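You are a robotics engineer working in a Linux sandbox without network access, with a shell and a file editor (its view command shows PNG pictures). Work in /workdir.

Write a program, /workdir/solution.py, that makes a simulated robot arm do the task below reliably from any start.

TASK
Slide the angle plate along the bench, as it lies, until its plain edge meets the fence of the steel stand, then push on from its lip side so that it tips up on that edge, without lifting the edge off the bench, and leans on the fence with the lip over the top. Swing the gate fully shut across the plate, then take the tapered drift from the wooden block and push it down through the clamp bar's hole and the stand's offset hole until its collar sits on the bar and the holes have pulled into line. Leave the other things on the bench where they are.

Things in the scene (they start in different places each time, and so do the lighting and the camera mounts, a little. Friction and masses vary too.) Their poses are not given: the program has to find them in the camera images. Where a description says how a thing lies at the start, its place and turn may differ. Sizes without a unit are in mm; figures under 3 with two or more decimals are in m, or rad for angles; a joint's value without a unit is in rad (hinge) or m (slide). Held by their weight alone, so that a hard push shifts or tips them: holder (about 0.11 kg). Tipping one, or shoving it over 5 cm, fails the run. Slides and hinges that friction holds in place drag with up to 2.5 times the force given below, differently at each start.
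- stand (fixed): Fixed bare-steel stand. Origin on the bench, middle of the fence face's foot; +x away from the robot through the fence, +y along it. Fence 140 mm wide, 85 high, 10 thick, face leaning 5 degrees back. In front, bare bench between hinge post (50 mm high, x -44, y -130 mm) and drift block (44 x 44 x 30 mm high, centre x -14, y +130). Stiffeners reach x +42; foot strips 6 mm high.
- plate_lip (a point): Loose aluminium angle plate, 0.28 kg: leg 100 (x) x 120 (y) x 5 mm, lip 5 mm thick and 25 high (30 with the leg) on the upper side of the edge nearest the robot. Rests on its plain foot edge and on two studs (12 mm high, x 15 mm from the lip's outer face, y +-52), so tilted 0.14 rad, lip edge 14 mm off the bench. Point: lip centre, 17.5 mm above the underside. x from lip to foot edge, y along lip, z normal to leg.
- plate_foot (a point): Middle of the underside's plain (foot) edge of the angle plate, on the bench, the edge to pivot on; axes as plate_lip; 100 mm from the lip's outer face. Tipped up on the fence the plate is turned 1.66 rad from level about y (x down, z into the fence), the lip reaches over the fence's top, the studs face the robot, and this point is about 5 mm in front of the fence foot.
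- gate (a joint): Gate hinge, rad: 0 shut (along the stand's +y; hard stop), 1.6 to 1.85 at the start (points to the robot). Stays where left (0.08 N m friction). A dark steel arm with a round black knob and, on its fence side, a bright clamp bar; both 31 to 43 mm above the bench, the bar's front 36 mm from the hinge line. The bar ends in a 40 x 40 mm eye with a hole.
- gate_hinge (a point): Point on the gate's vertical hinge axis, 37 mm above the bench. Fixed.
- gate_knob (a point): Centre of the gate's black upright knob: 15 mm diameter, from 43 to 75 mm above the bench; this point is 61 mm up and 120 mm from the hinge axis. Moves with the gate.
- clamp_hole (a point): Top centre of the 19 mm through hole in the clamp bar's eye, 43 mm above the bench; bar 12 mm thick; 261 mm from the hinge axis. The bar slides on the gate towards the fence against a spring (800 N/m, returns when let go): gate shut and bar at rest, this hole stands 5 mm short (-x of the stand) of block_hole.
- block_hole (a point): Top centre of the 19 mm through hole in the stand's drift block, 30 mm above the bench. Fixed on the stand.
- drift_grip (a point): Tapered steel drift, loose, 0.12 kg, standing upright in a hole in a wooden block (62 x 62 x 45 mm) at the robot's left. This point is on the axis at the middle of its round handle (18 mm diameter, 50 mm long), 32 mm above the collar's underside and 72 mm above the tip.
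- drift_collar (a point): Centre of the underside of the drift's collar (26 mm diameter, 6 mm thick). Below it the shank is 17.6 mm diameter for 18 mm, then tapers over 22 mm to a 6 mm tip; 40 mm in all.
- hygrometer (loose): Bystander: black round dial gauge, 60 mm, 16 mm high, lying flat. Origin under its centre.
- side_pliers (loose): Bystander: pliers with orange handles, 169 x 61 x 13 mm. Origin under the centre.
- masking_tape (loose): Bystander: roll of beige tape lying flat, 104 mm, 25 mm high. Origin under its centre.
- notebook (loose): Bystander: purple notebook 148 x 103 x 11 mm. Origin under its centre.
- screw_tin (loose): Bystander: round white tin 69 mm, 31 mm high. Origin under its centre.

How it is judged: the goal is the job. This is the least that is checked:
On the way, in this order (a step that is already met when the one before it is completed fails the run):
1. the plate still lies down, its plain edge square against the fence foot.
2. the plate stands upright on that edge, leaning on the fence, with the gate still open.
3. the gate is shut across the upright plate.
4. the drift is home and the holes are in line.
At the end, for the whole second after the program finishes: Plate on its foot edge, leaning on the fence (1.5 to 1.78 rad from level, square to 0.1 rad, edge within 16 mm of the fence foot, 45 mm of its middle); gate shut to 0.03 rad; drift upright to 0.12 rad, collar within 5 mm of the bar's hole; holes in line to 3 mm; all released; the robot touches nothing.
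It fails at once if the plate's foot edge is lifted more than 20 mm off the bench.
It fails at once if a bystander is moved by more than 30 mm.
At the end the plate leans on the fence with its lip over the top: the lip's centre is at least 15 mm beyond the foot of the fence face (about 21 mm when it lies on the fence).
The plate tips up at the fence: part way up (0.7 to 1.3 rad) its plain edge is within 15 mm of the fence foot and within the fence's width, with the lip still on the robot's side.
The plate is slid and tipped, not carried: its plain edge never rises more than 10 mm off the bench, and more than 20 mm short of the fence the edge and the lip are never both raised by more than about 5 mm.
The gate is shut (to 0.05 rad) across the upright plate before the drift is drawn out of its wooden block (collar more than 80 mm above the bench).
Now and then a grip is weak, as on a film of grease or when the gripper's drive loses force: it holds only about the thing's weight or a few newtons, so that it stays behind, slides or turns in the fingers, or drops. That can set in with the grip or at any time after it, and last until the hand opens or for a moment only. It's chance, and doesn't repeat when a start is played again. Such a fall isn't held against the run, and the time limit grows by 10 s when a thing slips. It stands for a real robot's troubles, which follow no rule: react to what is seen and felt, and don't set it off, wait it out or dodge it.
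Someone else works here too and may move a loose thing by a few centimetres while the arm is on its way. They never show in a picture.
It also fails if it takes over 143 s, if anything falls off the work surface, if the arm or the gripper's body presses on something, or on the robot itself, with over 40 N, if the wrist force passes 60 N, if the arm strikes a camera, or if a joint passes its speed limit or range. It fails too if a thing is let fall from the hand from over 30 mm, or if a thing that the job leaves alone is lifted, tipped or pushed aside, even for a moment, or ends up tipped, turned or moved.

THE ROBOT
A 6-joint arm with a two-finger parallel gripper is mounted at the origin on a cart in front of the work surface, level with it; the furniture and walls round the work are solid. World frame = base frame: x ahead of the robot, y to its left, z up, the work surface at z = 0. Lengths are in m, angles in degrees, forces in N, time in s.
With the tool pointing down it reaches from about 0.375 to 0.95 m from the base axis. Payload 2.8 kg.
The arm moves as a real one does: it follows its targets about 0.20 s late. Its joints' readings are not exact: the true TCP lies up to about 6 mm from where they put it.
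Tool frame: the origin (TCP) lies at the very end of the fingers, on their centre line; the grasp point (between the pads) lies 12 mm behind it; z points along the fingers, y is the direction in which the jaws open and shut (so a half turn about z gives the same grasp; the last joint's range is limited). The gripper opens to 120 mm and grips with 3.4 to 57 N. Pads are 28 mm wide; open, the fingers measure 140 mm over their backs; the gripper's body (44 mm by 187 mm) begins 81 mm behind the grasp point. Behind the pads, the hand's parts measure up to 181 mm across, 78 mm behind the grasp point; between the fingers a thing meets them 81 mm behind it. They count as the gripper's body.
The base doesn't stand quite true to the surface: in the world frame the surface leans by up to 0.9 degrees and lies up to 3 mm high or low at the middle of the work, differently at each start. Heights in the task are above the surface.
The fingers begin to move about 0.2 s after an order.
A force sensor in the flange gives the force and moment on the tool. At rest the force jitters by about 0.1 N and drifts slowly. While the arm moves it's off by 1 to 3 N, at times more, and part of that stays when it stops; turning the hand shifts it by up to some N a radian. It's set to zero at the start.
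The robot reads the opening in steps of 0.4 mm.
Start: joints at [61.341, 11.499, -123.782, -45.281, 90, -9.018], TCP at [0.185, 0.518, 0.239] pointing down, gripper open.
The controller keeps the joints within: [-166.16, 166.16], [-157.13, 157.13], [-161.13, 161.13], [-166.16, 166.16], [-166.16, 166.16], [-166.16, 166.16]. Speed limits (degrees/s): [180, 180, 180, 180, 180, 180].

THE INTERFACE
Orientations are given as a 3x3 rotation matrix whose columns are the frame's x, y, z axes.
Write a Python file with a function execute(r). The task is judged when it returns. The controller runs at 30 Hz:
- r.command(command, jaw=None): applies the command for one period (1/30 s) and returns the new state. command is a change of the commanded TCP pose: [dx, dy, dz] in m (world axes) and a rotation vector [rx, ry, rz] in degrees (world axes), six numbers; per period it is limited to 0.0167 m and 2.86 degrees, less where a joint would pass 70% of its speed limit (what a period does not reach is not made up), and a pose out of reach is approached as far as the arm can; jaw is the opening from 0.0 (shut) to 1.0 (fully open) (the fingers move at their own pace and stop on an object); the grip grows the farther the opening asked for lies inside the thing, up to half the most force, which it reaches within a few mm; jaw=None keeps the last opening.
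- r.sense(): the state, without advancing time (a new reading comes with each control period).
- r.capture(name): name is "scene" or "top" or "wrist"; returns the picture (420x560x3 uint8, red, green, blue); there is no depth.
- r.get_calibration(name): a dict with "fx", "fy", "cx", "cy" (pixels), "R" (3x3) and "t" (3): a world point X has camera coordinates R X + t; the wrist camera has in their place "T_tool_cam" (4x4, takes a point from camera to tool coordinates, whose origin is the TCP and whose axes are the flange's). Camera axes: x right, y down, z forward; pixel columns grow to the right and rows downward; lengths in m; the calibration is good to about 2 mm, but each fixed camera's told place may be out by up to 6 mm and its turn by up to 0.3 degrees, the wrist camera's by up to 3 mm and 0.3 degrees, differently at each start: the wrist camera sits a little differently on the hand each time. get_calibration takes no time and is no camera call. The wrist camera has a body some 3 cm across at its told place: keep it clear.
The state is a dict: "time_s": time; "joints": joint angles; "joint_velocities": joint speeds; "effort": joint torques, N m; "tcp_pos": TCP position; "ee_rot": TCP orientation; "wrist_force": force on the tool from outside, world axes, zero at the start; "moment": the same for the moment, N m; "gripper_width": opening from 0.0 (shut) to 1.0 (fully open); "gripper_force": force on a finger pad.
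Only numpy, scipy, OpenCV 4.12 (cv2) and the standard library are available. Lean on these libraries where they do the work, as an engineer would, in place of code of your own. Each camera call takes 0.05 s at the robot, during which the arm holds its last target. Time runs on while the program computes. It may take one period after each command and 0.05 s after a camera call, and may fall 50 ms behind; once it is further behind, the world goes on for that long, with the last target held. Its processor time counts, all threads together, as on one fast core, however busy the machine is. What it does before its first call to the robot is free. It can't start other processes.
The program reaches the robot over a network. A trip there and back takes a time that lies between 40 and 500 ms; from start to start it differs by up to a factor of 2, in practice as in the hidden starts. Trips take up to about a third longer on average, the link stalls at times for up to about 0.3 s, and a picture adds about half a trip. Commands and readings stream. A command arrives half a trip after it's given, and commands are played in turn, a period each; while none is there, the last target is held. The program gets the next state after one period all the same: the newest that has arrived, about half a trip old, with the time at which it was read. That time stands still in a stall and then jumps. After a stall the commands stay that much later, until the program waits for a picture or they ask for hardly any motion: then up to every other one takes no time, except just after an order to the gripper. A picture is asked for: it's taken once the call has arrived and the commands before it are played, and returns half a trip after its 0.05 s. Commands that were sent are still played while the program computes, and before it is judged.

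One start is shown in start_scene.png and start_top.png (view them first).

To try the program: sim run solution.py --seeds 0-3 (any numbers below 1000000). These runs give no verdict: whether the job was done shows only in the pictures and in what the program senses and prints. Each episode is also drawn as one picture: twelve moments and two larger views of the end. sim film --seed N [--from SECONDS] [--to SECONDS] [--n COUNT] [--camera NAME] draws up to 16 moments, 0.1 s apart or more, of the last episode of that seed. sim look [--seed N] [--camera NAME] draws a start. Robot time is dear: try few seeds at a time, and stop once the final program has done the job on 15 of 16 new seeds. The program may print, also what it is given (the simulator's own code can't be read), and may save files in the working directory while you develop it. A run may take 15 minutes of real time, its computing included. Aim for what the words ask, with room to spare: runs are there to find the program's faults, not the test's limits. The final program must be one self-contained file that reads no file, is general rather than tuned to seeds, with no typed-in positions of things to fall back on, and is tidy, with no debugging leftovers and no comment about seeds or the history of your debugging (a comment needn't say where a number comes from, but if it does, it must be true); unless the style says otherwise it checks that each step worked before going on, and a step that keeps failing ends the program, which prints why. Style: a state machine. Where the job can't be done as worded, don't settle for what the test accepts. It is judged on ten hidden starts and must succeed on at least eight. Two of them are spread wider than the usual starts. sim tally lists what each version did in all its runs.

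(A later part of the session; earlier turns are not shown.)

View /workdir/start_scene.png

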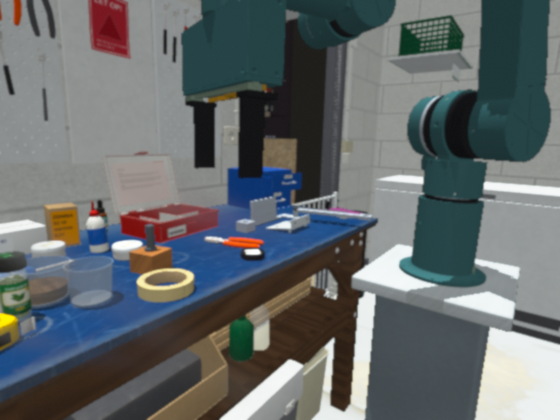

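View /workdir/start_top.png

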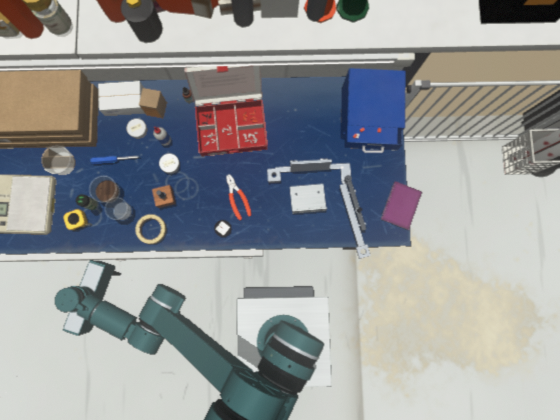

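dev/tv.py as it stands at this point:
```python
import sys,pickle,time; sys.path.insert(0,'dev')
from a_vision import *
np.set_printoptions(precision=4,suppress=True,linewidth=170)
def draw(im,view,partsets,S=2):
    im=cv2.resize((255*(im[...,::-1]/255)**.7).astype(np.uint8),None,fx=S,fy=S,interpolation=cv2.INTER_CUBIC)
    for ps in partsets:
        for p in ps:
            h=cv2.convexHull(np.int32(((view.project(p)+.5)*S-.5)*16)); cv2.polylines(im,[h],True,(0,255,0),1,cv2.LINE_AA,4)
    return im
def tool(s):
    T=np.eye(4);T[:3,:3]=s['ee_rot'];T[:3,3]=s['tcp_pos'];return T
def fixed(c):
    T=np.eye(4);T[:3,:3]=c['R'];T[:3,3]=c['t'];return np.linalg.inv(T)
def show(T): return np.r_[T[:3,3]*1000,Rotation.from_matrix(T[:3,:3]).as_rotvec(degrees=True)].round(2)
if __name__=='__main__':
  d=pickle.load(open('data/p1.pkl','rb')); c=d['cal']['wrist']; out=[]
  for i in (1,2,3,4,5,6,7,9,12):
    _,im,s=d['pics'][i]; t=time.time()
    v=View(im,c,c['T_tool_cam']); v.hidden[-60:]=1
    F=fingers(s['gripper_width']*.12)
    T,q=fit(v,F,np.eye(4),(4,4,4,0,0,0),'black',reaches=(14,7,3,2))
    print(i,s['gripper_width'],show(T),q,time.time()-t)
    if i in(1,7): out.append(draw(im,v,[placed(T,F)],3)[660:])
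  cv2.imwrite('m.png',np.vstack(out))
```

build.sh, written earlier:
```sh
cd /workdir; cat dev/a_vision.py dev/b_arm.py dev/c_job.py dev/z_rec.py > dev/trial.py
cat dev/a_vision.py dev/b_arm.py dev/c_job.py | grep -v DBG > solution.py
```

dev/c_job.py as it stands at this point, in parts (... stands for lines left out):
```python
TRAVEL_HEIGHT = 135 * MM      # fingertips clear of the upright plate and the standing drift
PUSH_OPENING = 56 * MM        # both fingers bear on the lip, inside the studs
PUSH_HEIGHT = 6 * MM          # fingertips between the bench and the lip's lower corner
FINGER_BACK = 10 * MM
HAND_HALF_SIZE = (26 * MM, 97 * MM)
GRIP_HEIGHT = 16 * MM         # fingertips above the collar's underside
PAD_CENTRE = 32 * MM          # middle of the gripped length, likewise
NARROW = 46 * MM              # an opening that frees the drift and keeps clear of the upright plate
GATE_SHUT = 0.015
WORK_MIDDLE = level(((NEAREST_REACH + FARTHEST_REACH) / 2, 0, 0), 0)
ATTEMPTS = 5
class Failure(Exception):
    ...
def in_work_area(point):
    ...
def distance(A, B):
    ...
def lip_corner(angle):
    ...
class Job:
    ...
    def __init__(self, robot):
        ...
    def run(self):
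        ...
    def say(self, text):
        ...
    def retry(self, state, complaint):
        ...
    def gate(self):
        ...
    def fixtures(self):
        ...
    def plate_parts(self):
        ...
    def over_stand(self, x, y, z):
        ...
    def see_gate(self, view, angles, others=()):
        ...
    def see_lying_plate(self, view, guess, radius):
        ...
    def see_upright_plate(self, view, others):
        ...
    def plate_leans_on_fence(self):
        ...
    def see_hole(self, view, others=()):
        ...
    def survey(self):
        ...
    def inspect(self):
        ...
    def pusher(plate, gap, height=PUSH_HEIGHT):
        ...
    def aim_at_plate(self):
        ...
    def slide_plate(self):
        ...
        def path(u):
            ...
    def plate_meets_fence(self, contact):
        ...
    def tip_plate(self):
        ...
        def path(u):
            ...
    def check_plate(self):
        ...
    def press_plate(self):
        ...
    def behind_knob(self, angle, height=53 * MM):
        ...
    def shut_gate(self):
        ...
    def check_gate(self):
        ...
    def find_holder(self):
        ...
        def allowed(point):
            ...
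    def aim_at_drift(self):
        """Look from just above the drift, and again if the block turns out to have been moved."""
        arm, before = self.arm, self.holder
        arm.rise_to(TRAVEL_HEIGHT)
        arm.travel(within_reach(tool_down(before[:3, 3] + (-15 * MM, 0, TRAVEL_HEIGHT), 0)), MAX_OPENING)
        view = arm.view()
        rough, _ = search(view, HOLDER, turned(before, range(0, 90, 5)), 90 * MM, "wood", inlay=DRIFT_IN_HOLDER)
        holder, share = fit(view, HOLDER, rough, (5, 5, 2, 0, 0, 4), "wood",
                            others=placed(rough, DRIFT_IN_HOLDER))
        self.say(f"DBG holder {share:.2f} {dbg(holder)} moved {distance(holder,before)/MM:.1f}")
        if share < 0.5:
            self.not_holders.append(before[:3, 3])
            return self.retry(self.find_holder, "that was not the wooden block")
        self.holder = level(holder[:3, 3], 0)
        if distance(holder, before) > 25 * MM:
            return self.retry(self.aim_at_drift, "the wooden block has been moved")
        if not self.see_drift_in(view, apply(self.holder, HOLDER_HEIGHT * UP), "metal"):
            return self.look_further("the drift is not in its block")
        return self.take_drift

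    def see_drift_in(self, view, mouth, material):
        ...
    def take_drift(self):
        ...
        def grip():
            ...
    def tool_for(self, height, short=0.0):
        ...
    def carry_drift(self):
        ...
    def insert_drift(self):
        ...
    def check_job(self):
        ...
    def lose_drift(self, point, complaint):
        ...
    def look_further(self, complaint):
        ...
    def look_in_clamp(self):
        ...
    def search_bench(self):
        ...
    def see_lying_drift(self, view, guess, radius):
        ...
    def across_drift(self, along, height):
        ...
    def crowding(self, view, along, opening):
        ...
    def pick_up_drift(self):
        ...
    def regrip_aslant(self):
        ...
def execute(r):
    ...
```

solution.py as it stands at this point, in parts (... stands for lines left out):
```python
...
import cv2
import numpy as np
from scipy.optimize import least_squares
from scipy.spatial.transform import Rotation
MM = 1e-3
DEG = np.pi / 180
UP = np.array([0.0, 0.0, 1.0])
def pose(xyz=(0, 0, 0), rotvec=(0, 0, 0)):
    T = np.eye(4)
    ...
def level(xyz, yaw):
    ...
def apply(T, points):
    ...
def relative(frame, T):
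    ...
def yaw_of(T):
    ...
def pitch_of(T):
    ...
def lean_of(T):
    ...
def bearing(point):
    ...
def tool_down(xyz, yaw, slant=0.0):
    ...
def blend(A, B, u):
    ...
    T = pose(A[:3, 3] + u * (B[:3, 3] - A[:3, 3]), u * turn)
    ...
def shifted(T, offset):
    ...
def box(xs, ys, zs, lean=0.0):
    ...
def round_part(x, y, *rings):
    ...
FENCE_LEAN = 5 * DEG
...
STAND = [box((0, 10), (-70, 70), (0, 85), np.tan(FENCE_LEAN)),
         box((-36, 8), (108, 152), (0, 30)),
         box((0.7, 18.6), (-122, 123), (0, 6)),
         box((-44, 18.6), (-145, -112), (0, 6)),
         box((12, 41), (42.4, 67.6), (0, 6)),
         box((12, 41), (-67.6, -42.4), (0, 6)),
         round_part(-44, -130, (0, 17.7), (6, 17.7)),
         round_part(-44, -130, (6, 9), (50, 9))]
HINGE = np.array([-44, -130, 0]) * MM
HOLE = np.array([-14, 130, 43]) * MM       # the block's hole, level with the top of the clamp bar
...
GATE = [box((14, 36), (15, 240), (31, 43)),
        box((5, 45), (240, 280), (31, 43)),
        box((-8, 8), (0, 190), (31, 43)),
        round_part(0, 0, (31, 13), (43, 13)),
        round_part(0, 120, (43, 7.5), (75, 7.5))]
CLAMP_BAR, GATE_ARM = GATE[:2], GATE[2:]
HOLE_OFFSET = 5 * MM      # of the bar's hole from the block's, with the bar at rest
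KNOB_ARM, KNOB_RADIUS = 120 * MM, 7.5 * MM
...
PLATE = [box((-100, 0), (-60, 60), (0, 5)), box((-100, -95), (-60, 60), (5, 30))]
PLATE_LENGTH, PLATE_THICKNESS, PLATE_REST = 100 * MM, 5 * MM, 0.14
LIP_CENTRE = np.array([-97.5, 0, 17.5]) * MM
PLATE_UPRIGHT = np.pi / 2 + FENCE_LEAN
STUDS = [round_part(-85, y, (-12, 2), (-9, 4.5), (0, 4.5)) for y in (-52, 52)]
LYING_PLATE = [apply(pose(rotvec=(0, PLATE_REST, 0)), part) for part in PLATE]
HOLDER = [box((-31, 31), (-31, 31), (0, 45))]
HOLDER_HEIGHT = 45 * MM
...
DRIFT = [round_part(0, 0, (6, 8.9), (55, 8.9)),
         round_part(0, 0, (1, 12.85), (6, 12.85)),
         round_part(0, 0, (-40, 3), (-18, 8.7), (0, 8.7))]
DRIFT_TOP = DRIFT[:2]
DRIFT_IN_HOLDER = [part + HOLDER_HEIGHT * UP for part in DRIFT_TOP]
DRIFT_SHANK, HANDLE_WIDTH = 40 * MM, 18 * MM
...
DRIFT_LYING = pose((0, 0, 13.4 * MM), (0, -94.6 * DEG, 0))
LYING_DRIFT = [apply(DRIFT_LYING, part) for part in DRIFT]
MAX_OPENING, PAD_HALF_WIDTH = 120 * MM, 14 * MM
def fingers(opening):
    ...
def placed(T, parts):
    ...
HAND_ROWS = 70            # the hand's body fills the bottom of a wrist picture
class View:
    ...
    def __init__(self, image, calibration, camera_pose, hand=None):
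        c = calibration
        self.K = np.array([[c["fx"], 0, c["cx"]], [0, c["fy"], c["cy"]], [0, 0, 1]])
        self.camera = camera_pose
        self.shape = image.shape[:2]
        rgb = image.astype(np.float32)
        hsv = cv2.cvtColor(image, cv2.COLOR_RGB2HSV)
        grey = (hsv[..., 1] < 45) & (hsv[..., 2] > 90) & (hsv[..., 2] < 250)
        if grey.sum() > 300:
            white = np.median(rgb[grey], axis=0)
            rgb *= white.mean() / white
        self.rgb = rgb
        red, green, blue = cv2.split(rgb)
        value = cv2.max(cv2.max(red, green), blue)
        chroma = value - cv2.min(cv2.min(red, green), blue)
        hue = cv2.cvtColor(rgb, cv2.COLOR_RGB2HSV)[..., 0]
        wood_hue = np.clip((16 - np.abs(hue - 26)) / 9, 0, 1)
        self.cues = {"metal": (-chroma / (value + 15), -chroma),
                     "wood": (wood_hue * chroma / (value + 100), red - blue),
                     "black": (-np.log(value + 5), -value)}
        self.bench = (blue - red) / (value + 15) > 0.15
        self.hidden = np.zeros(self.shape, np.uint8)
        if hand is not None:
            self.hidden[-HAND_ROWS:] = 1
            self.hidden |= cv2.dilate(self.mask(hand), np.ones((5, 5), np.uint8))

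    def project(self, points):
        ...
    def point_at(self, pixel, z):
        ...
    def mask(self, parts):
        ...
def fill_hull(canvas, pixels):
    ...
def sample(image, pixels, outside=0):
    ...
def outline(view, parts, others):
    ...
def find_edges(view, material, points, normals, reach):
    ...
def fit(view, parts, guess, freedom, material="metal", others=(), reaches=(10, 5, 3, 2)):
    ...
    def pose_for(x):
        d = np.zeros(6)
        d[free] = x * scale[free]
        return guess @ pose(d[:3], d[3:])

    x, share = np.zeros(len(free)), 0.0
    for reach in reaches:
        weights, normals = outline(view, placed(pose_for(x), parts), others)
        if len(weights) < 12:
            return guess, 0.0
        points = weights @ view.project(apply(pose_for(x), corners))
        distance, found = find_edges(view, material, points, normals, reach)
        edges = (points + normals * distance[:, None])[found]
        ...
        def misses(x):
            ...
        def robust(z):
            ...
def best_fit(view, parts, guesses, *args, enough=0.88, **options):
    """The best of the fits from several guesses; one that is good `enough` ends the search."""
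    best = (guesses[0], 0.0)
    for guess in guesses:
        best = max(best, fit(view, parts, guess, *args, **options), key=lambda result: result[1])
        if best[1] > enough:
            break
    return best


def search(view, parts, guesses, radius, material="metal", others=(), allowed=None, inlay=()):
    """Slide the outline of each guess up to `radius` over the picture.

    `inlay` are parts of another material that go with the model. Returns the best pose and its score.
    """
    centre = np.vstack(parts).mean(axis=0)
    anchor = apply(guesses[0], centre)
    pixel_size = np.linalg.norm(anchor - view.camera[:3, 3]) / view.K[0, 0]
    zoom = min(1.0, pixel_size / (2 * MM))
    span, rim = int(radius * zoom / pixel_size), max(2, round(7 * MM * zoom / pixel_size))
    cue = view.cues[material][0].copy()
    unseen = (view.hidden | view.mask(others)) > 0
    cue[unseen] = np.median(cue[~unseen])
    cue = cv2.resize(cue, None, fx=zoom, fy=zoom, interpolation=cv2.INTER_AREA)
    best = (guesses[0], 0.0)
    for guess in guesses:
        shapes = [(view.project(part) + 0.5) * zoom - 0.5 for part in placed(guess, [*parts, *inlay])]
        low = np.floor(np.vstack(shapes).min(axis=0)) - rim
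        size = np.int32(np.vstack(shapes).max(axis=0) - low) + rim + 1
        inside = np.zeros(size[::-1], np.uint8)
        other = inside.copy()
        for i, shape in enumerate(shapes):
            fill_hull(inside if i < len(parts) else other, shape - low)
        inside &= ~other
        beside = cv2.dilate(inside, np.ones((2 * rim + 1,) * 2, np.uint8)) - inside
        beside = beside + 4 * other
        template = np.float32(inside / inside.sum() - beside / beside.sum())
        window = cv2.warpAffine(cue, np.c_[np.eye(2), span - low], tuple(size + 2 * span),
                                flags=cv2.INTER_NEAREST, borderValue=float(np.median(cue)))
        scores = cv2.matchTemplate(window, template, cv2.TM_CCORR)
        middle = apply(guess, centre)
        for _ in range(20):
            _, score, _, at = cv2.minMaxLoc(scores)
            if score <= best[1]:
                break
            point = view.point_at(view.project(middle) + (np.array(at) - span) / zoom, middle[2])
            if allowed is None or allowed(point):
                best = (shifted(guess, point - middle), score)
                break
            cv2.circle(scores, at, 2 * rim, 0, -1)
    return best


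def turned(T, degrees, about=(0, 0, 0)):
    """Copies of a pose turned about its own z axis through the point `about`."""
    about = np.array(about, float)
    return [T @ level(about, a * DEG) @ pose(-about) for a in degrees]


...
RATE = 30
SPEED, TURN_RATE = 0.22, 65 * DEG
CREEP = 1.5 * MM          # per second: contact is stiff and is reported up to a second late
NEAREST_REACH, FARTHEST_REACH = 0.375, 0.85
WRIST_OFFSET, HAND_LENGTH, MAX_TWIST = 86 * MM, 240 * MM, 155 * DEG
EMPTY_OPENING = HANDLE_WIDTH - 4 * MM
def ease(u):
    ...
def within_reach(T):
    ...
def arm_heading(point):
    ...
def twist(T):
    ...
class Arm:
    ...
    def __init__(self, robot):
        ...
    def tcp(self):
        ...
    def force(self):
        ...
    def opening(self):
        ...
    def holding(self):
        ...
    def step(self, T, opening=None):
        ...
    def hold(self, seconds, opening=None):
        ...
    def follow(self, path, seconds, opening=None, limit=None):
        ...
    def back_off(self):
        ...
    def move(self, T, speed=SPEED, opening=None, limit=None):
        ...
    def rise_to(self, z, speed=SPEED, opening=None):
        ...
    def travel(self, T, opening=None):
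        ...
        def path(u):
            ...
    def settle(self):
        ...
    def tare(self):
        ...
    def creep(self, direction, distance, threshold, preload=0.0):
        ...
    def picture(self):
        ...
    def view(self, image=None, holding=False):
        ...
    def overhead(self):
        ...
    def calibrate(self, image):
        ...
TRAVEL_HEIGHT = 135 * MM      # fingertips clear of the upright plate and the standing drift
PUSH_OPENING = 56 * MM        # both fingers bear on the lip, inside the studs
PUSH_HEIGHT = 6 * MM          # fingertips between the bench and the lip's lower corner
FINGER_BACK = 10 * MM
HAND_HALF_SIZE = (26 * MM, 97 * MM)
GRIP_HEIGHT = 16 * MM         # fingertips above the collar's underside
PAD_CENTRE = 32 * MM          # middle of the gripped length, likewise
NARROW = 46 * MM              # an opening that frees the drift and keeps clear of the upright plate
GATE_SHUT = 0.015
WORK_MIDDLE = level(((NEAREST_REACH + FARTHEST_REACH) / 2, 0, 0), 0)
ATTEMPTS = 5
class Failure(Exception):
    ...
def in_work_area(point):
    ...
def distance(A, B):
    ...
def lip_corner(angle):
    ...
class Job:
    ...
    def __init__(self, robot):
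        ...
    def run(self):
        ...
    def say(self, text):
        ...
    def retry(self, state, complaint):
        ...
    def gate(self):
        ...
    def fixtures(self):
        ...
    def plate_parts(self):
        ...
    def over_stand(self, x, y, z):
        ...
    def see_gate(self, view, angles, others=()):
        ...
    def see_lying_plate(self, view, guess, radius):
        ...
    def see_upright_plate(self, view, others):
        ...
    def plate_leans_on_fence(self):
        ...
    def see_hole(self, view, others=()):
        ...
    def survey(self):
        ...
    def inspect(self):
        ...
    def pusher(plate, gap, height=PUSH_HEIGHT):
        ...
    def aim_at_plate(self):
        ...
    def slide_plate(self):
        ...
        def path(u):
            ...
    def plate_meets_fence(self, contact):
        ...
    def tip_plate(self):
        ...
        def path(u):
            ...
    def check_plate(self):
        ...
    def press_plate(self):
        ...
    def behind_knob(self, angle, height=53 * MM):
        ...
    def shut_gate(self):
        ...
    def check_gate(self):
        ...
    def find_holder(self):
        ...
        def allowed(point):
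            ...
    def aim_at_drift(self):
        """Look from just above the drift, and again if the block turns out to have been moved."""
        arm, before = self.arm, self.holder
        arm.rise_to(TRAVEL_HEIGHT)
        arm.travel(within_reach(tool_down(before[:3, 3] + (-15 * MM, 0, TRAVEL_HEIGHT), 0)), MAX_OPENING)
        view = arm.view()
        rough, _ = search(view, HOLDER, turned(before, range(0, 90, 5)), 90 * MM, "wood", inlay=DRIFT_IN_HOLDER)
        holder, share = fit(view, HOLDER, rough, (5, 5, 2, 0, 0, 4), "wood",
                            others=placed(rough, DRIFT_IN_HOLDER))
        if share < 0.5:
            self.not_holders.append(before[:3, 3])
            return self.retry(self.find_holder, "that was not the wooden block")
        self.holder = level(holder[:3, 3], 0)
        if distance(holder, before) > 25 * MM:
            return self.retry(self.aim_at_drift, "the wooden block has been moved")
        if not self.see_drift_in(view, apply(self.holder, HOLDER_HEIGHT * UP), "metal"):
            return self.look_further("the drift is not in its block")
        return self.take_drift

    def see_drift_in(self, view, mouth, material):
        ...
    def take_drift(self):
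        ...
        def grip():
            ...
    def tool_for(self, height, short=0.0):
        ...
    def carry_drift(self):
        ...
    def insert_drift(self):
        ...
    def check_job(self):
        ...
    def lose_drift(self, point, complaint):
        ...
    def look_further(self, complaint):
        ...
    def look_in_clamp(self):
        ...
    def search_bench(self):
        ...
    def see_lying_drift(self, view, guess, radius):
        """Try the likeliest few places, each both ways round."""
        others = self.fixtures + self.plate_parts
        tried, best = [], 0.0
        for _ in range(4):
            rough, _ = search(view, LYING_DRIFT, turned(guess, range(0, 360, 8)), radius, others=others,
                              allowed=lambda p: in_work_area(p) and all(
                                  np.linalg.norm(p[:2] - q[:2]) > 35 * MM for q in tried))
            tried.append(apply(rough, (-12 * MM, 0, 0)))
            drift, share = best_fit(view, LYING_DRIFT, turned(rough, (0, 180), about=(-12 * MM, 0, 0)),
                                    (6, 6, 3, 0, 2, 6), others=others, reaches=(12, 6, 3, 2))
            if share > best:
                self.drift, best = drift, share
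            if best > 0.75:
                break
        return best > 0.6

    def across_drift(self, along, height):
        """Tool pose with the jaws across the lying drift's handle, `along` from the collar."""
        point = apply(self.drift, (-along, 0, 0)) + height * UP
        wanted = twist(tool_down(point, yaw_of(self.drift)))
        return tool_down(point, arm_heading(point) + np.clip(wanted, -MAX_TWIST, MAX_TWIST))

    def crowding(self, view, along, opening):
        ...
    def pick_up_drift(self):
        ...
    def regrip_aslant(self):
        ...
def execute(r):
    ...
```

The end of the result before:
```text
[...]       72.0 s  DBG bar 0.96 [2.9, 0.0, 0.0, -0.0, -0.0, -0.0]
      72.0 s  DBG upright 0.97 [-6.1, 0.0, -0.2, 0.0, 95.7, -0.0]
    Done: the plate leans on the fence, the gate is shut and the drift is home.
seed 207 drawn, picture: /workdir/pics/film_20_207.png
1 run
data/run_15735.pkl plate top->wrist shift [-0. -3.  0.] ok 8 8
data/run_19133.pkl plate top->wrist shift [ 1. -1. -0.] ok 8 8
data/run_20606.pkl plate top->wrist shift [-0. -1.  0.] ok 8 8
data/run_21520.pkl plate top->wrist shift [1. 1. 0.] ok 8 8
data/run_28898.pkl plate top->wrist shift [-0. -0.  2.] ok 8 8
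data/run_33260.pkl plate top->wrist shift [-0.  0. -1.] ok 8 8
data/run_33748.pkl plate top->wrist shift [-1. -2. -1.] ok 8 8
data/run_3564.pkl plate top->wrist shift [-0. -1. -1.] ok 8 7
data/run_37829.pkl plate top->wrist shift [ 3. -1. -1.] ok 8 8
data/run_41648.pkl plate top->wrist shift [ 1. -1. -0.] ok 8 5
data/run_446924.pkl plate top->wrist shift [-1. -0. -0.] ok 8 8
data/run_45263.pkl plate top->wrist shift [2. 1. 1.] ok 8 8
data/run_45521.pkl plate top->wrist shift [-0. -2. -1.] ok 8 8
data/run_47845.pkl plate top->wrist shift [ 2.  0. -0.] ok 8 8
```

```bash
cd /workdir; cat > dev/t7.py <<'E'
import sys,glob; sys.path.insert(0,'dev')
from tv import *
for f in sorted(glob.glob('data/run_*.pkl')):
    d=pickle.load(open(f,'rb'));c=d['cal']['wrist'];ev=d['ev']
    P=[(e[1],ev[i+1][1]) for i,e in enumerate(ev) if e[0]=='capture' and e[2]=='wrist']
    im,s=next((im,s) for im,s in P if s['tcp_pos'][1]>.15 and abs(s['tcp_pos'][2]-.133)<.012);T=tool(s);v=View(im,c,T@c['T_tool_cam'],placed(T,fingers(.12)));o=[]
    for a in np.arange(0,6.2,.8):
        g=level((T[0,3]+.015+.05*np.cos(a),T[1,3]+.05*np.sin(a),0),0)
        r,_=search(v,HOLDER,turned(g,range(0,90,5)),.09,'wood',inlay=DRIFT_IN_HOLDER);_,q=fit(v,HOLDER,r,(5,5,2,0,0,4),'wood',others=placed(r,DRIFT_IN_HOLDER))
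        r2,_=search(v,HOLDER,turned(r,range(0,90,5)),.02,'wood',inlay=DRIFT_IN_HOLDER);_,q2=fit(v,HOLDER,r2,(5,5,2,0,0,4),'wood',others=placed(r2,DRIFT_IN_HOLDER))
        o.append((round(q,2),round(q2,2)))
    print(f,np.array(o).min(0))
E
python3 dev/t7.py
```

```text
data/run_15735.pkl [1. 1.]
data/run_19133.pkl [1. 1.]
data/run_20606.pkl [1. 1.]
data/run_21520.pkl [1. 1.]
data/run_28898.pkl [1. 1.]
data/run_33260.pkl [1. 1.]
data/run_33748.pkl [1. 1.]
data/run_3564.pkl [0.14 0.19]
data/run_37829.pkl [1. 1.]
data/run_41648.pkl [0.18 0.18]
data/run_446924.pkl [1. 1.]
data/run_45263.pkl [1. 1.]
data/run_45521.pkl [1. 1.]
data/run_47845.pkl [1. 1.]
```

```bash
cd /workdir; cat > dev/t8.py <<'E'
import sys,glob; sys.path.insert(0,'dev')
from tv import *
out=[]
for f in ('data/run_3564.pkl','data/run_41648.pkl'):
    d=pickle.load(open(f,'rb'));c=d['cal']['wrist'];ev=d['ev']
    P=[(e[1],ev[i+1][1]) for i,e in enumerate(ev) if e[0]=='capture' and e[2]=='wrist']
    im,s=next((im,s) for im,s in P if s['tcp_pos'][1]>.15 and abs(s['tcp_pos'][2]-.133)<.012);T=tool(s);v=View(im,c,T@c['T_tool_cam'],placed(T,fingers(.12)));o=[]
    for a in np.arange(0,6.2,.8):
        g=level((T[0,3]+.015+.05*np.cos(a),T[1,3]+.05*np.sin(a),0),0)
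        r,sc=search(v,HOLDER,turned(g,range(0,90,5)),.09,'wood',inlay=DRIFT_IN_HOLDER);o.append(placed(r,HOLDER));print(show(r),sc)
    out.append(np.vstack([draw(im,v,o,1),cv2.cvtColor(np.uint8(np.clip(v.cues['wood'][0]*600,0,255)),cv2.COLOR_GRAY2BGR)]))
cv2.imwrite('m.png',np.hstack(out))
E
python3 dev/t8.py
```

View /workdir/m.png

```text
[384.91 253.33   0.     0.     0.    85.  ] 0.19882452487945557
[389.15 248.17   0.     0.     0.    85.  ] 0.21710117161273956
[390.88 248.97   0.     0.     0.    80.  ] 0.19910487532615662
[391.88 249.61   0.     0.     0.    80.  ] 0.20918944478034973
[394.47 253.08   0.     0.     0.    85.  ] 0.22199299931526184
[393.23 256.66   0.     0.     0.    85.  ] 0.1961357146501541
[467.33 222.64   0.     0.     0.    25.  ] 0.17425835132598877
[387.95 256.91   0.     0.     0.    85.  ] 0.15460580587387085
[543.6  207.49   0.     0.     0.    45.  ] 0.21481597423553467
[458.73 196.15   0.     0.     0.     5.  ] 0.21174731850624084
[460.66 195.01   0.     0.     0.     0.  ] 0.19334161281585693
[459.93 197.65   0.     0.     0.     5.  ] 0.21159033477306366
[462.75 201.21   0.     0.     0.     5.  ] 0.23447978496551514
[461.48 202.91   0.     0.     0.     5.  ] 0.22249366343021393
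[545.26 207.04   0.     0.     0.    50.  ] 0.2557234764099121
[544.91 210.74   0.     0.     0.    55.  ] 0.21764999628067017
```

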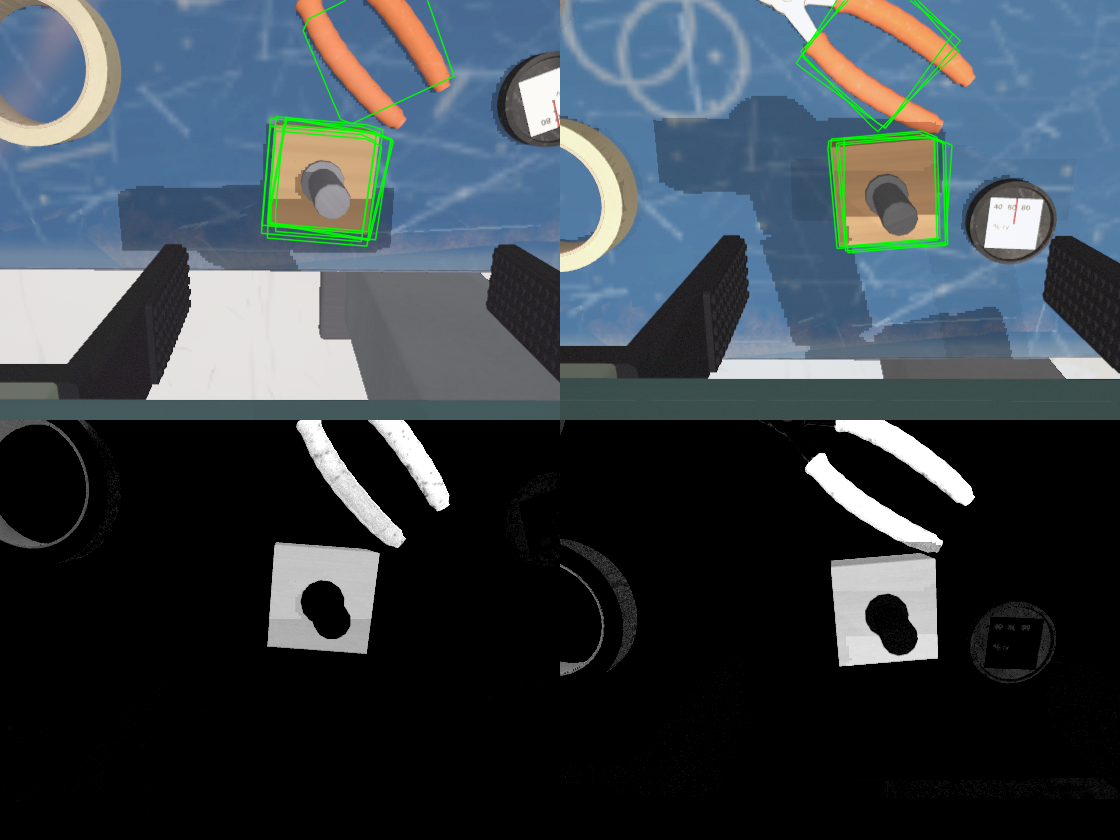

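```bash
cd /workdir; sed -i 's|"wood": (wood_hue \* chroma / (value + 100), red - blue),|"wood": (np.minimum(wood_hue * chroma / (value + 100), 0.27), red - blue),|' dev/a_vision.py; sh dev/build.sh; python3 dev/t7.py; python3 dev/scan.py | grep "^h"; sed -n 360,690p solution.py
```

```text
data/run_15735.pkl [1. 1.]
data/run_19133.pkl [1. 1.]
data/run_20606.pkl [1. 1.]
data/run_21520.pkl [1. 1.]
data/run_28898.pkl [1. 1.]
data/run_33260.pkl [1. 1.]
data/run_33748.pkl [1. 1.]
data/run_3564.pkl [1. 1.]
data/run_37829.pkl [1. 1.]
data/run_41648.pkl [0.25 0.21]
data/run_446924.pkl [1. 1.]
data/run_45263.pkl [1. 1.]
data/run_45521.pkl [1. 1.]
data/run_47845.pkl [1. 1.]
hx [(101, 365), (103, 372), (113, 376), (248, 376), (214, 588), (233, 588), (212, 599), (207, 610)]
hy [(112, 134), (172, 137), (157, 140), (236, 156), (187, 428), (161, 429), (194, 442), (114, 449)]
h [(155, 11), (196, 11), (194, 11), (152, 11), (204, 15), (233, 15), (154, 15), (151, 15)]
hmargin [(114, 3), (185, 4), (150, 4), (155, 4), (234, 13), (117, 13), (206, 14), (154, 15)]
RATE = 30
SPEED, TURN_RATE = 0.22, 65 * DEG
CREEP = 1.5 * MM          # per second: contact is stiff and is reported up to a second late
NEAREST_REACH, FARTHEST_REACH = 0.375, 0.85
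WRIST_OFFSET, HAND_LENGTH, MAX_TWIST = 86 * MM, 240 * MM, 155 * DEG
EMPTY_OPENING = HANDLE_WIDTH - 4 * MM


def ease(u):
    u = np.clip(u, 0, 1)
    return u * u * (3 - 2 * u)


def within_reach(T):
    """The pose moved straight out from the base if it is too close in."""
    radius = np.hypot(*T[:2, 3])
    return shifted(T, np.r_[T[:2, 3] * max(NEAREST_REACH / radius - 1, 0), 0])


def arm_heading(point):
    """The first joint's angle with the tool over `point`."""
    return bearing(point) - np.arcsin(WRIST_OFFSET / np.hypot(*point[:2]))


def twist(T):
    """How far the last joint is turned from its middle with the tool at T."""
    return (yaw_of(T) - arm_heading(T[:3, 3])) % (2 * np.pi) - np.pi


class Arm:
    """Streams poses to the robot and keeps track of the commanded one."""

    def __init__(self, robot):
        self.robot = robot
        self.state = robot.sense()
        self.target = self.tcp
        self.in_step = False      # the first reading sags a little from the commanded pose
        self.calibration = robot.get_calibration("wrist")
        self.camera_mount = np.array(self.calibration["T_tool_cam"])
        self.zero = np.zeros(3)
        self.emptied_at = None    # where the hand was when the fingers last closed on nothing

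    @property
    def tcp(self):
        T = pose(self.state["tcp_pos"])
        T[:3, :3] = self.state["ee_rot"]
        return T

    @property
    def force(self):
        return self.state["wrist_force"] - self.zero

    @property
    def opening(self):
        return self.state["gripper_width"] * MAX_OPENING

    @property
    def holding(self):
        return self.opening > EMPTY_OPENING and self.state["gripper_force"] > 0.1

    def step(self, T, opening=None):
        turn = Rotation.from_matrix(T[:3, :3] @ self.target[:3, :3].T).as_rotvec(degrees=True)
        jaw = None if opening is None else opening / MAX_OPENING
        self.state = self.robot.command(np.r_[T[:3, 3] - self.target[:3, 3], turn], jaw)
        self.target = T
        if self.opening > EMPTY_OPENING:
            self.emptied_at = self.state["tcp_pos"]

    def hold(self, seconds, opening=None):
        for _ in range(round(seconds * RATE)):
            self.step(self.target, opening)

    def follow(self, path, seconds, opening=None, limit=None):
        """Play path(0..1), easing in and out. Stops and returns False if the force passes `limit`."""
        count = max(round(seconds * RATE), 1)
        for i in range(count):
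            self.step(path(ease((i + 1) / count)), opening)
            if limit and np.linalg.norm(self.force) > limit:
                self.back_off()
                return False
        return True

    def back_off(self):
        """Take the target back to where the arm really is."""
        start, end = self.target, self.tcp
        for u in np.linspace(0.25, 1, 4):
            self.step(blend(start, end, u))

    def move(self, T, speed=SPEED, opening=None, limit=None):
        """Straight move; `speed` is the peak speed."""
        start = self.target
        turn = Rotation.from_matrix(relative(start, T)[:3, :3]).magnitude()
        seconds = 1.5 * max(np.linalg.norm(T[:3, 3] - start[:3, 3]) / speed, turn / TURN_RATE, 0.25)
        return self.follow(lambda u: blend(start, T, u), seconds, opening, limit)

    def rise_to(self, z, speed=SPEED, opening=None):
        if z > self.target[2, 3]:
            self.move(shifted(self.target, (z - self.target[2, 3]) * UP), speed, opening)

    def travel(self, T, opening=None):
        """Move through free space, keeping away from the base and from the last joint's limit."""
        twists = twist(self.target), twist(T)
        if abs(twists[1] - twists[0]) > 150 * DEG:
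            halfway = (self.target[:3, 3] + T[:3, 3]) / 2
            self.travel(within_reach(tool_down(halfway, arm_heading(halfway) + np.mean(twists))), opening)
        start = self.target
        turn = Rotation.from_matrix(relative(start, T)[:3, :3]).magnitude()
        seconds = max(np.linalg.norm(T[:3, 3] - start[:3, 3]) / SPEED, 1.5 * turn / TURN_RATE) + 0.35

        def path(u):
            straight = blend(start, T, u)
            return blend(straight, within_reach(straight), min(1, 8 * u, 8 - 8 * u))

        self.follow(path, seconds, opening)

    def settle(self):
        """Wait until the readings show the arm at rest at its target."""
        self.hold(0.3)
        for _ in range(round(1.5 * RATE)):
            if (np.linalg.norm(self.state["tcp_pos"] - self.target[:3, 3]) < 1.5 * MM
                    and np.abs(self.state["joint_velocities"]).max() < 0.8):
                break
            self.step(self.target)

    def tare(self):
        """Zero the force; the arm must be at rest."""
        readings = []
        for _ in range(6):
            self.step(self.target)
            readings.append(self.state["wrist_force"])
        self.zero = np.mean(readings, axis=0)

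    def creep(self, direction, distance, threshold, preload=0.0):
        """Inch along until something pushes back, then stand `preload` past that point.

        Returns the pose of first contact, or None if nothing was met.
        """
        start, pushes = self.target, 0
        for i in range(round((distance / CREEP + 1.2) * RATE)):
            self.step(shifted(start, direction * min(distance, CREEP * (i + 1) / RATE)))
            pushes = pushes + 1 if -self.force @ direction > threshold else 0
            if pushes == 2:
                reached = (self.state["tcp_pos"] - start[:3, 3]) @ direction
                self.step(shifted(start, direction * (reached + preload)))
                return shifted(start, direction * reached)
        return None

    def picture(self):
        """A wrist picture taken at rest, with the state that belongs to it."""
        self.hold(0.45)
        image = self.robot.capture("wrist")
        self.state = self.robot.sense()
        if not self.in_step or np.linalg.norm(self.state["tcp_pos"] - self.target[:3, 3]) > 4 * MM:
            self.target, self.in_step = self.tcp, True
        return image

    def view(self, image=None, holding=False):
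        """A wrist view with the fingers masked; a held thing is hidden by the nearer finger only."""
        image = self.picture() if image is None else image
        hand = fingers(self.opening)[:2 if holding else 4]
        return View(image, self.calibration, self.tcp @ self.camera_mount, placed(self.tcp, hand))

    def overhead(self):
        c = self.robot.get_calibration("top")
        world_to_camera = pose(c["t"])
        world_to_camera[:3, :3] = c["R"]
        return View(self.robot.capture("top"), c, np.linalg.inv(world_to_camera))

    def calibrate(self, image):
        """Correct the camera's told place from where it sees the fully open fingers."""
        told = np.array(self.calibration["T_tool_cam"])
        view = View(image, self.calibration, told, hand=[])
        seen, share = fit(view, fingers(MAX_OPENING), np.eye(4), (4, 4, 4, 0, 0, 0), "black",
                          reaches=(16, 8, 4, 2))
        self.camera_mount = relative(seen, told)
        return share > 0.5


# ---------------------------------------------------------------- the job

TRAVEL_HEIGHT = 135 * MM      # fingertips clear of the upright plate and the standing drift
PUSH_OPENING = 56 * MM        # both fingers bear on the lip, inside the studs
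PUSH_HEIGHT = 6 * MM          # fingertips between the bench and the lip's lower corner
FINGER_BACK = 10 * MM
HAND_HALF_SIZE = (26 * MM, 97 * MM)
GRIP_HEIGHT = 16 * MM         # fingertips above the collar's underside
PAD_CENTRE = 32 * MM          # middle of the gripped length, likewise
NARROW = 46 * MM              # an opening that frees the drift and keeps clear of the upright plate
GATE_SHUT = 0.015
WORK_MIDDLE = level(((NEAREST_REACH + FARTHEST_REACH) / 2, 0, 0), 0)
ATTEMPTS = 5


class Failure(Exception):
    """The job cannot go on; the text says why."""


def in_work_area(point):
    return point[0] > 0.3 and np.hypot(*point[:2]) < FARTHEST_REACH


def distance(A, B):
    return np.linalg.norm(A[:2, 3] - B[:2, 3])


def lip_corner(angle):
    """x and z, from the fence's foot, of the plate's rearmost corner while it tips against the fence."""
    foot = PLATE_THICKNESS * (np.cos(angle) * np.tan(FENCE_LEAN) - np.sin(angle))
    return foot - PLATE_LENGTH * np.cos(angle), PLATE_LENGTH * np.sin(angle)


class Job:
    """Each state is a method that returns the next state, or None when the job is done."""

    def __init__(self, robot):
        self.arm = Arm(robot)
        self.top = None               # the latest picture from above
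        self.stand = self.plate = self.holder = self.drift = None
        self.gate_angle = None
        self.hole = None              # the block's hole, level with the top of the clamp bar
        self.in_hand = None           # the drift in the tool frame
        self.insert_yaw = 0.0
        self.not_holders = []         # places where the wrist camera found no wooden block
        self.looks = [self.aim_at_drift]      # the states still to try in search of the drift
        self.bench_spots = []
        self.complaint = ""

    def run(self):
        visits = {}
        state = self.survey
        while state:
            name = state.__name__
            visits[name] = visits.get(name, 0) + 1
            if visits[name] > ATTEMPTS:
                raise Failure(f"{name} was tried {ATTEMPTS} times; the last problem: {self.complaint}")
            self.say(name)
            state = state()

    def say(self, text):
        print(f"{self.arm.state['time_s']:6.1f} s  {text}")

    def retry(self, state, complaint):
        self.complaint = complaint
        self.say("  " + complaint)
        return state

    # ---- what is known of the scene

    @property
    def gate(self):
        return self.stand @ level(HINGE, self.gate_angle)

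    @property
    def fixtures(self):
        return placed(self.stand, STAND) + placed(self.gate, GATE)

    @property
    def plate_parts(self):
        return placed(self.plate, PLATE + STUDS)

    def over_stand(self, x, y, z):
        return tool_down(apply(self.stand, (x, y, z)), yaw_of(self.stand))

    def see_gate(self, view, angles, others=()):
        """Find the gate's angle, trying `angles` in turn."""
        guesses = [self.stand @ level(HINGE, angle) for angle in angles]
        gate, share = best_fit(view, GATE, guesses, (0, 0, 0, 0, 0, 5), enough=0.6,
                               others=placed(self.stand, STAND) + list(others))
        if share > 0.3:
            self.gate_angle = yaw_of(relative(self.stand, gate))
        return share > 0.3

    def see_lying_plate(self, view, guess, radius):
        guesses = turned(guess, range(-36, 37, 4), about=(-PLATE_LENGTH / 2, 0, 0))
        rough, _ = search(view, LYING_PLATE, guesses, radius, others=self.fixtures)
        plate, share = fit(view, LYING_PLATE, rough, (5, 5, 1.5, 0, 0, 4), others=self.fixtures,
                           reaches=(14, 7, 3, 2))
        if share > 0.6:
            self.plate = plate
        return share > 0.6

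    def see_upright_plate(self, view, others):
        plate, share = fit(view, PLATE + STUDS, self.plate, (1, 8, 3, 1, 3, 0), others=others,
                           reaches=(16, 8, 4, 2))
        if share > 0.5:
            self.plate = plate
        return share > 0.5

    def plate_leans_on_fence(self):
        plate = relative(self.stand, self.plate)
        return plate[0, 3] > -10 * MM and apply(plate, LIP_CENTRE)[0] > 17 * MM

    def see_hole(self, view, others=()):
        """Fit the stand again from close by, where the camera's errors are small."""
        others = placed(self.gate, GATE) + self.plate_parts + list(others)
        stand, share = fit(view, STAND, self.stand, (3, 3, 1, 0, 0, 0), others=others)
        if share > 0.5:
            self.stand = stand
            self.hole = apply(stand, HOLE)
        return share > 0.5

    # ---- finding things

    def survey(self):
        """Rough place of the stand, from above."""
        self.top = self.arm.overhead()
        self.stand, score = search(self.top, STAND, turned(WORK_MIDDLE, range(-40, 41, 4)), 0.6,
                                   allowed=in_work_area)
        if score < 0.12:
            return self.retry(self.survey, "no stand in the top picture")
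        return self.inspect

    def inspect(self):
        """One wrist picture of stand, gate and plate; it also calibrates the camera."""
        arm = self.arm
        arm.travel(self.over_stand(-75 * MM, -10 * MM, 0.23), MAX_OPENING)
        image = arm.picture()
        if not arm.calibrate(image):
            return self.retry(self.inspect, "the fingers are not where the camera should see them")
        view = arm.view(image)
        rough, _ = search(view, STAND, turned(self.stand, range(-6, 7, 2)), 35 * MM)
        self.stand, share = fit(view, STAND, rough, (5, 5, 5, 0.5, 0.5, 2))
        if share < 0.55:
            return self.retry(self.inspect, "the stand's outline does not fit")
        if not self.see_gate(view, (1.72, 1.62, 1.82, 1.52, 1.92, 2.02, 1.42)):
            return self.retry(self.inspect, "the open gate's outline does not fit")
        if not self.see_lying_plate(view, self.stand @ pose((-60 * MM, 0, 0)), 90 * MM):
            return self.retry(self.inspect, "no lying plate in front of the fence")
        return self.aim_at_plate

    # ---- the plate
```

```bash
cd /workdir; python3 - <<'E'
def rep(a,b):
    global s
    assert a in s,a
    s=s.replace(a,b)
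s=open('dev/a_vision.py').read()
rep("np.minimum(wood_hue * chroma / (value + 100), 0.27)","wood_hue * chroma / (value + 100)")
rep("def turned(",'''def candidates(view, parts, guesses, *args, allowed=None, **options):
    """Rough poses at the likeliest few separate places, the best first."""
    centre, taken = np.vstack(parts).mean(axis=0), []

    def new_place(point):
        return (allowed is None or allowed(point)) and all(np.linalg.norm(point - p) > 35 * MM for p in taken)

    for _ in range(4):
        rough, _ = search(view, parts, guesses, *args, allowed=new_place, **options)
        taken.append(apply(rough, centre))
        yield rough


def turned(''')
rep('''    best = (guesses[0], 0.0)
    for guess in guesses:
        best = max(best, fit(view, parts, guess, *args, **options), key=lambda result: result[1])
''','''    best = (None, -1.0)
    for guess in guesses:
        best = max(best, fit(view, parts, guess, *args, **options), key=lambda result: result[1])
''')
rep("distance, found = find_edges","offsets, found = find_edges");rep("normals * distance[:, None]","normals * offsets[:, None]")
open('dev/a_vision.py','w').write(s)
s=open('dev/c_job.py').read()
a=s.index("        rough, _ = search(view, HOLDER");b=s.index('        self.say(f"DBG holder')
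s=s[:a]+'''        places = candidates(view, HOLDER, turned(before, range(0, 90, 5)), 90 * MM, "wood", inlay=DRIFT_IN_HOLDER)
        holder, share = best_fit(view, HOLDER, places, (5, 5, 2, 0, 0, 4), "wood", enough=0.6,
                                 reaches=(16, 8, 4, 2))
'''+s[b:]
a=s.index("        tried, best = [], 0.0");b=s.index("    def across_drift")
s=s[:a]+'''        places = candidates(view, LYING_DRIFT, turned(guess, range(0, 360, 8)), radius, others=others,
                            allowed=in_work_area)
        guesses = (way for place in places for way in turned(place, (0, 180), about=(-12 * MM, 0, 0)))
        self.drift, share = best_fit(view, LYING_DRIFT, guesses, (6, 6, 3, 0, 2, 6), enough=0.85, others=others,
                                     reaches=(12, 6, 3, 2))
        self.say(f"DBG lying {share:.2f} {dbg(self.drift)}")
        return share > 0.6

'''+s[b:]
rep('''        """Try the likeliest few places, each both ways round."""\n''','')
open('dev/c_job.py','w').write(s)
s=open('dev/b_arm.py').read()
rep("    def rise_to(self, z, speed=SPEED, opening=None):","    def rise_to(self, z, speed=SPEED):");rep("* UP), speed, opening)","* UP), speed)")
rep("direction, distance, threshold","direction, length, threshold");rep("(distance / CREEP","(length / CREEP");rep("min(distance, CREEP","min(length, CREEP")
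open('dev/b_arm.py','w').write(s)
E
sh dev/build.sh; grep -n "rise_to.*opening" solution.py; awk 'length>120{print FILENAME": "FNR}' solution.py
cat > dev/t7.py <<'E'
import sys,glob; sys.path.insert(0,'dev')
from tv import *
for f in sorted(glob.glob('data/run_*.pkl')):
    d=pickle.load(open(f,'rb'));c=d['cal']['wrist'];ev=d['ev']
    P=[(e[1],ev[i+1][1]) for i,e in enumerate(ev) if e[0]=='capture' and e[2]=='wrist']
    im,s=next((im,s) for im,s in P if s['tcp_pos'][1]>.15 and abs(s['tcp_pos'][2]-.133)<.012);T=tool(s);v=View(im,c,T@c['T_tool_cam'],placed(T,fingers(.12)));o=[]
    for a in np.arange(0,6.2,.8):
        g=level((T[0,3]+.015+.05*np.cos(a),T[1,3]+.05*np.sin(a),0),0)
        H,q=best_fit(v,HOLDER,candidates(v,HOLDER,turned(g,range(0,90,5)),.09,'wood',inlay=DRIFT_IN_HOLDER),(5,5,2,0,0,4),'wood',enough=.6,reaches=(16,8,4,2))
        o.append(np.r_[q,show(H)[:3]])
    print(f,np.array(o).min(0)[0].round(2),np.ptp(o,axis=0)[1:].round(1))
E
python3 dev/t7.py; sim run solution.py --seeds 1000-1007 > final_a.txt; grep -v "  [a-z_]*$" final_a.txt
```

```text
data/run_15735.pkl 1.0 [0. 0. 0.]
data/run_19133.pkl 1.0 [0. 0. 0.]
data/run_20606.pkl 1.0 [0. 0. 0.]
data/run_21520.pkl 1.0 [0. 0. 0.]
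data/run_28898.pkl 1.0 [0. 0. 0.]
data/run_33260.pkl 1.0 [0. 0. 0.]
data/run_33748.pkl 1.0 [0. 0. 0.]
data/run_3564.pkl 1.0 [0. 0. 0.]
data/run_37829.pkl 1.0 [0. 0. 0.]
data/run_41648.pkl 1.0 [0. 0. 0.]
data/run_446924.pkl 1.0 [0.  0.  0.1]
data/run_45263.pkl 1.0 [0. 0. 0.]
data/run_45521.pkl 1.0 [0. 0. 0.]
data/run_47845.pkl 1.0 [0. 0. 0.]
seed 1000: ran (72.37 s, 2.08 s of it while the program computed)
  peaks (forces smoothed over 0.04 s; joint_speed as a share of its limit): {'wrist_N': 14.26, 'joint_speed': 0.26}
  printed:
    Done: the plate leans on the fence, the gate is shut and the drift is home.
seed 1001: ran (72.25 s, 1.03 s of it while the program computed)
  peaks (forces smoothed over 0.04 s; joint_speed as a share of its limit): {'wrist_N': 16.14, 'joint_speed': 0.26}
  printed:
    Done: the plate leans on the fence, the gate is shut and the drift is home.
seed 1002: ran (70.25 s, 2.17 s of it while the program computed)
  peaks (forces smoothed over 0.04 s; joint_speed as a share of its limit): {'wrist_N': 12.79, 'joint_speed': 0.25}
  printed:
    Done: the plate leans on the fence, the gate is shut and the drift is home.
seed 1003: ran (71.55 s, 2.5 s of it while the program computed)
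  peaks (forces smoothed over 0.04 s; joint_speed as a share of its limit): {'wrist_N': 12.86, 'joint_speed': 0.27}
  printed:
    Done: the plate leans on the fence, the gate is shut and the drift is home.
seed 1004: ran (73.74 s, 1.34 s of it while the program computed)
  peaks (forces smoothed over 0.04 s; joint_speed as a share of its limit): {'wrist_N': 14.78, 'joint_speed': 0.26}
  printed:
    Done: the plate leans on the fence, the gate is shut and the drift is home.
seed 1005: ran (71.75 s, 1.65 s of it while the program computed)
  peaks (forces smoothed over 0.04 s; joint_speed as a share of its limit): {'wrist_N': 16.27, 'joint_speed': 0.26}
  printed:
    Done: the plate leans on the fence, the gate is shut and the drift is home.
seed 1006: ran (72.48 s, 1.81 s of it while the program computed)
  peaks (forces smoothed over 0.04 s; joint_speed as a share of its limit): {'wrist_N': 15.24, 'joint_speed': 0.28}
  printed:
    Done: the plate leans on the fence, the gate is shut and the drift is home.
seed 1007: ran (68.97 s, 2.08 s of it while the program computed)
  peaks (forces smoothed over 0.04 s; joint_speed as a share of its limit): {'wrist_N': 13.43, 'joint_speed': 0.26}
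  printed:
    Done: the plate leans on the fence, the gate is shut and the drift is home.
seed 1000 drawn, picture: /workdir/pics/film_28_1000.png
seed 1001 drawn, picture: /workdir/pics/film_28_1001.png
seed 1002 drawn, picture: /workdir/pics/film_28_1002.png
seed 1003 drawn, picture: /workdir/pics/film_28_1003.png
seed 1004 drawn, picture: /workdir/pics/film_28_1004.png
seed 1005 drawn, picture: /workdir/pics/film_28_1005.png
seed 1006 drawn, picture: /workdir/pics/film_28_1006.png
seed 1007 drawn, picture: /workdir/pics/film_28_1007.png
8 run
```

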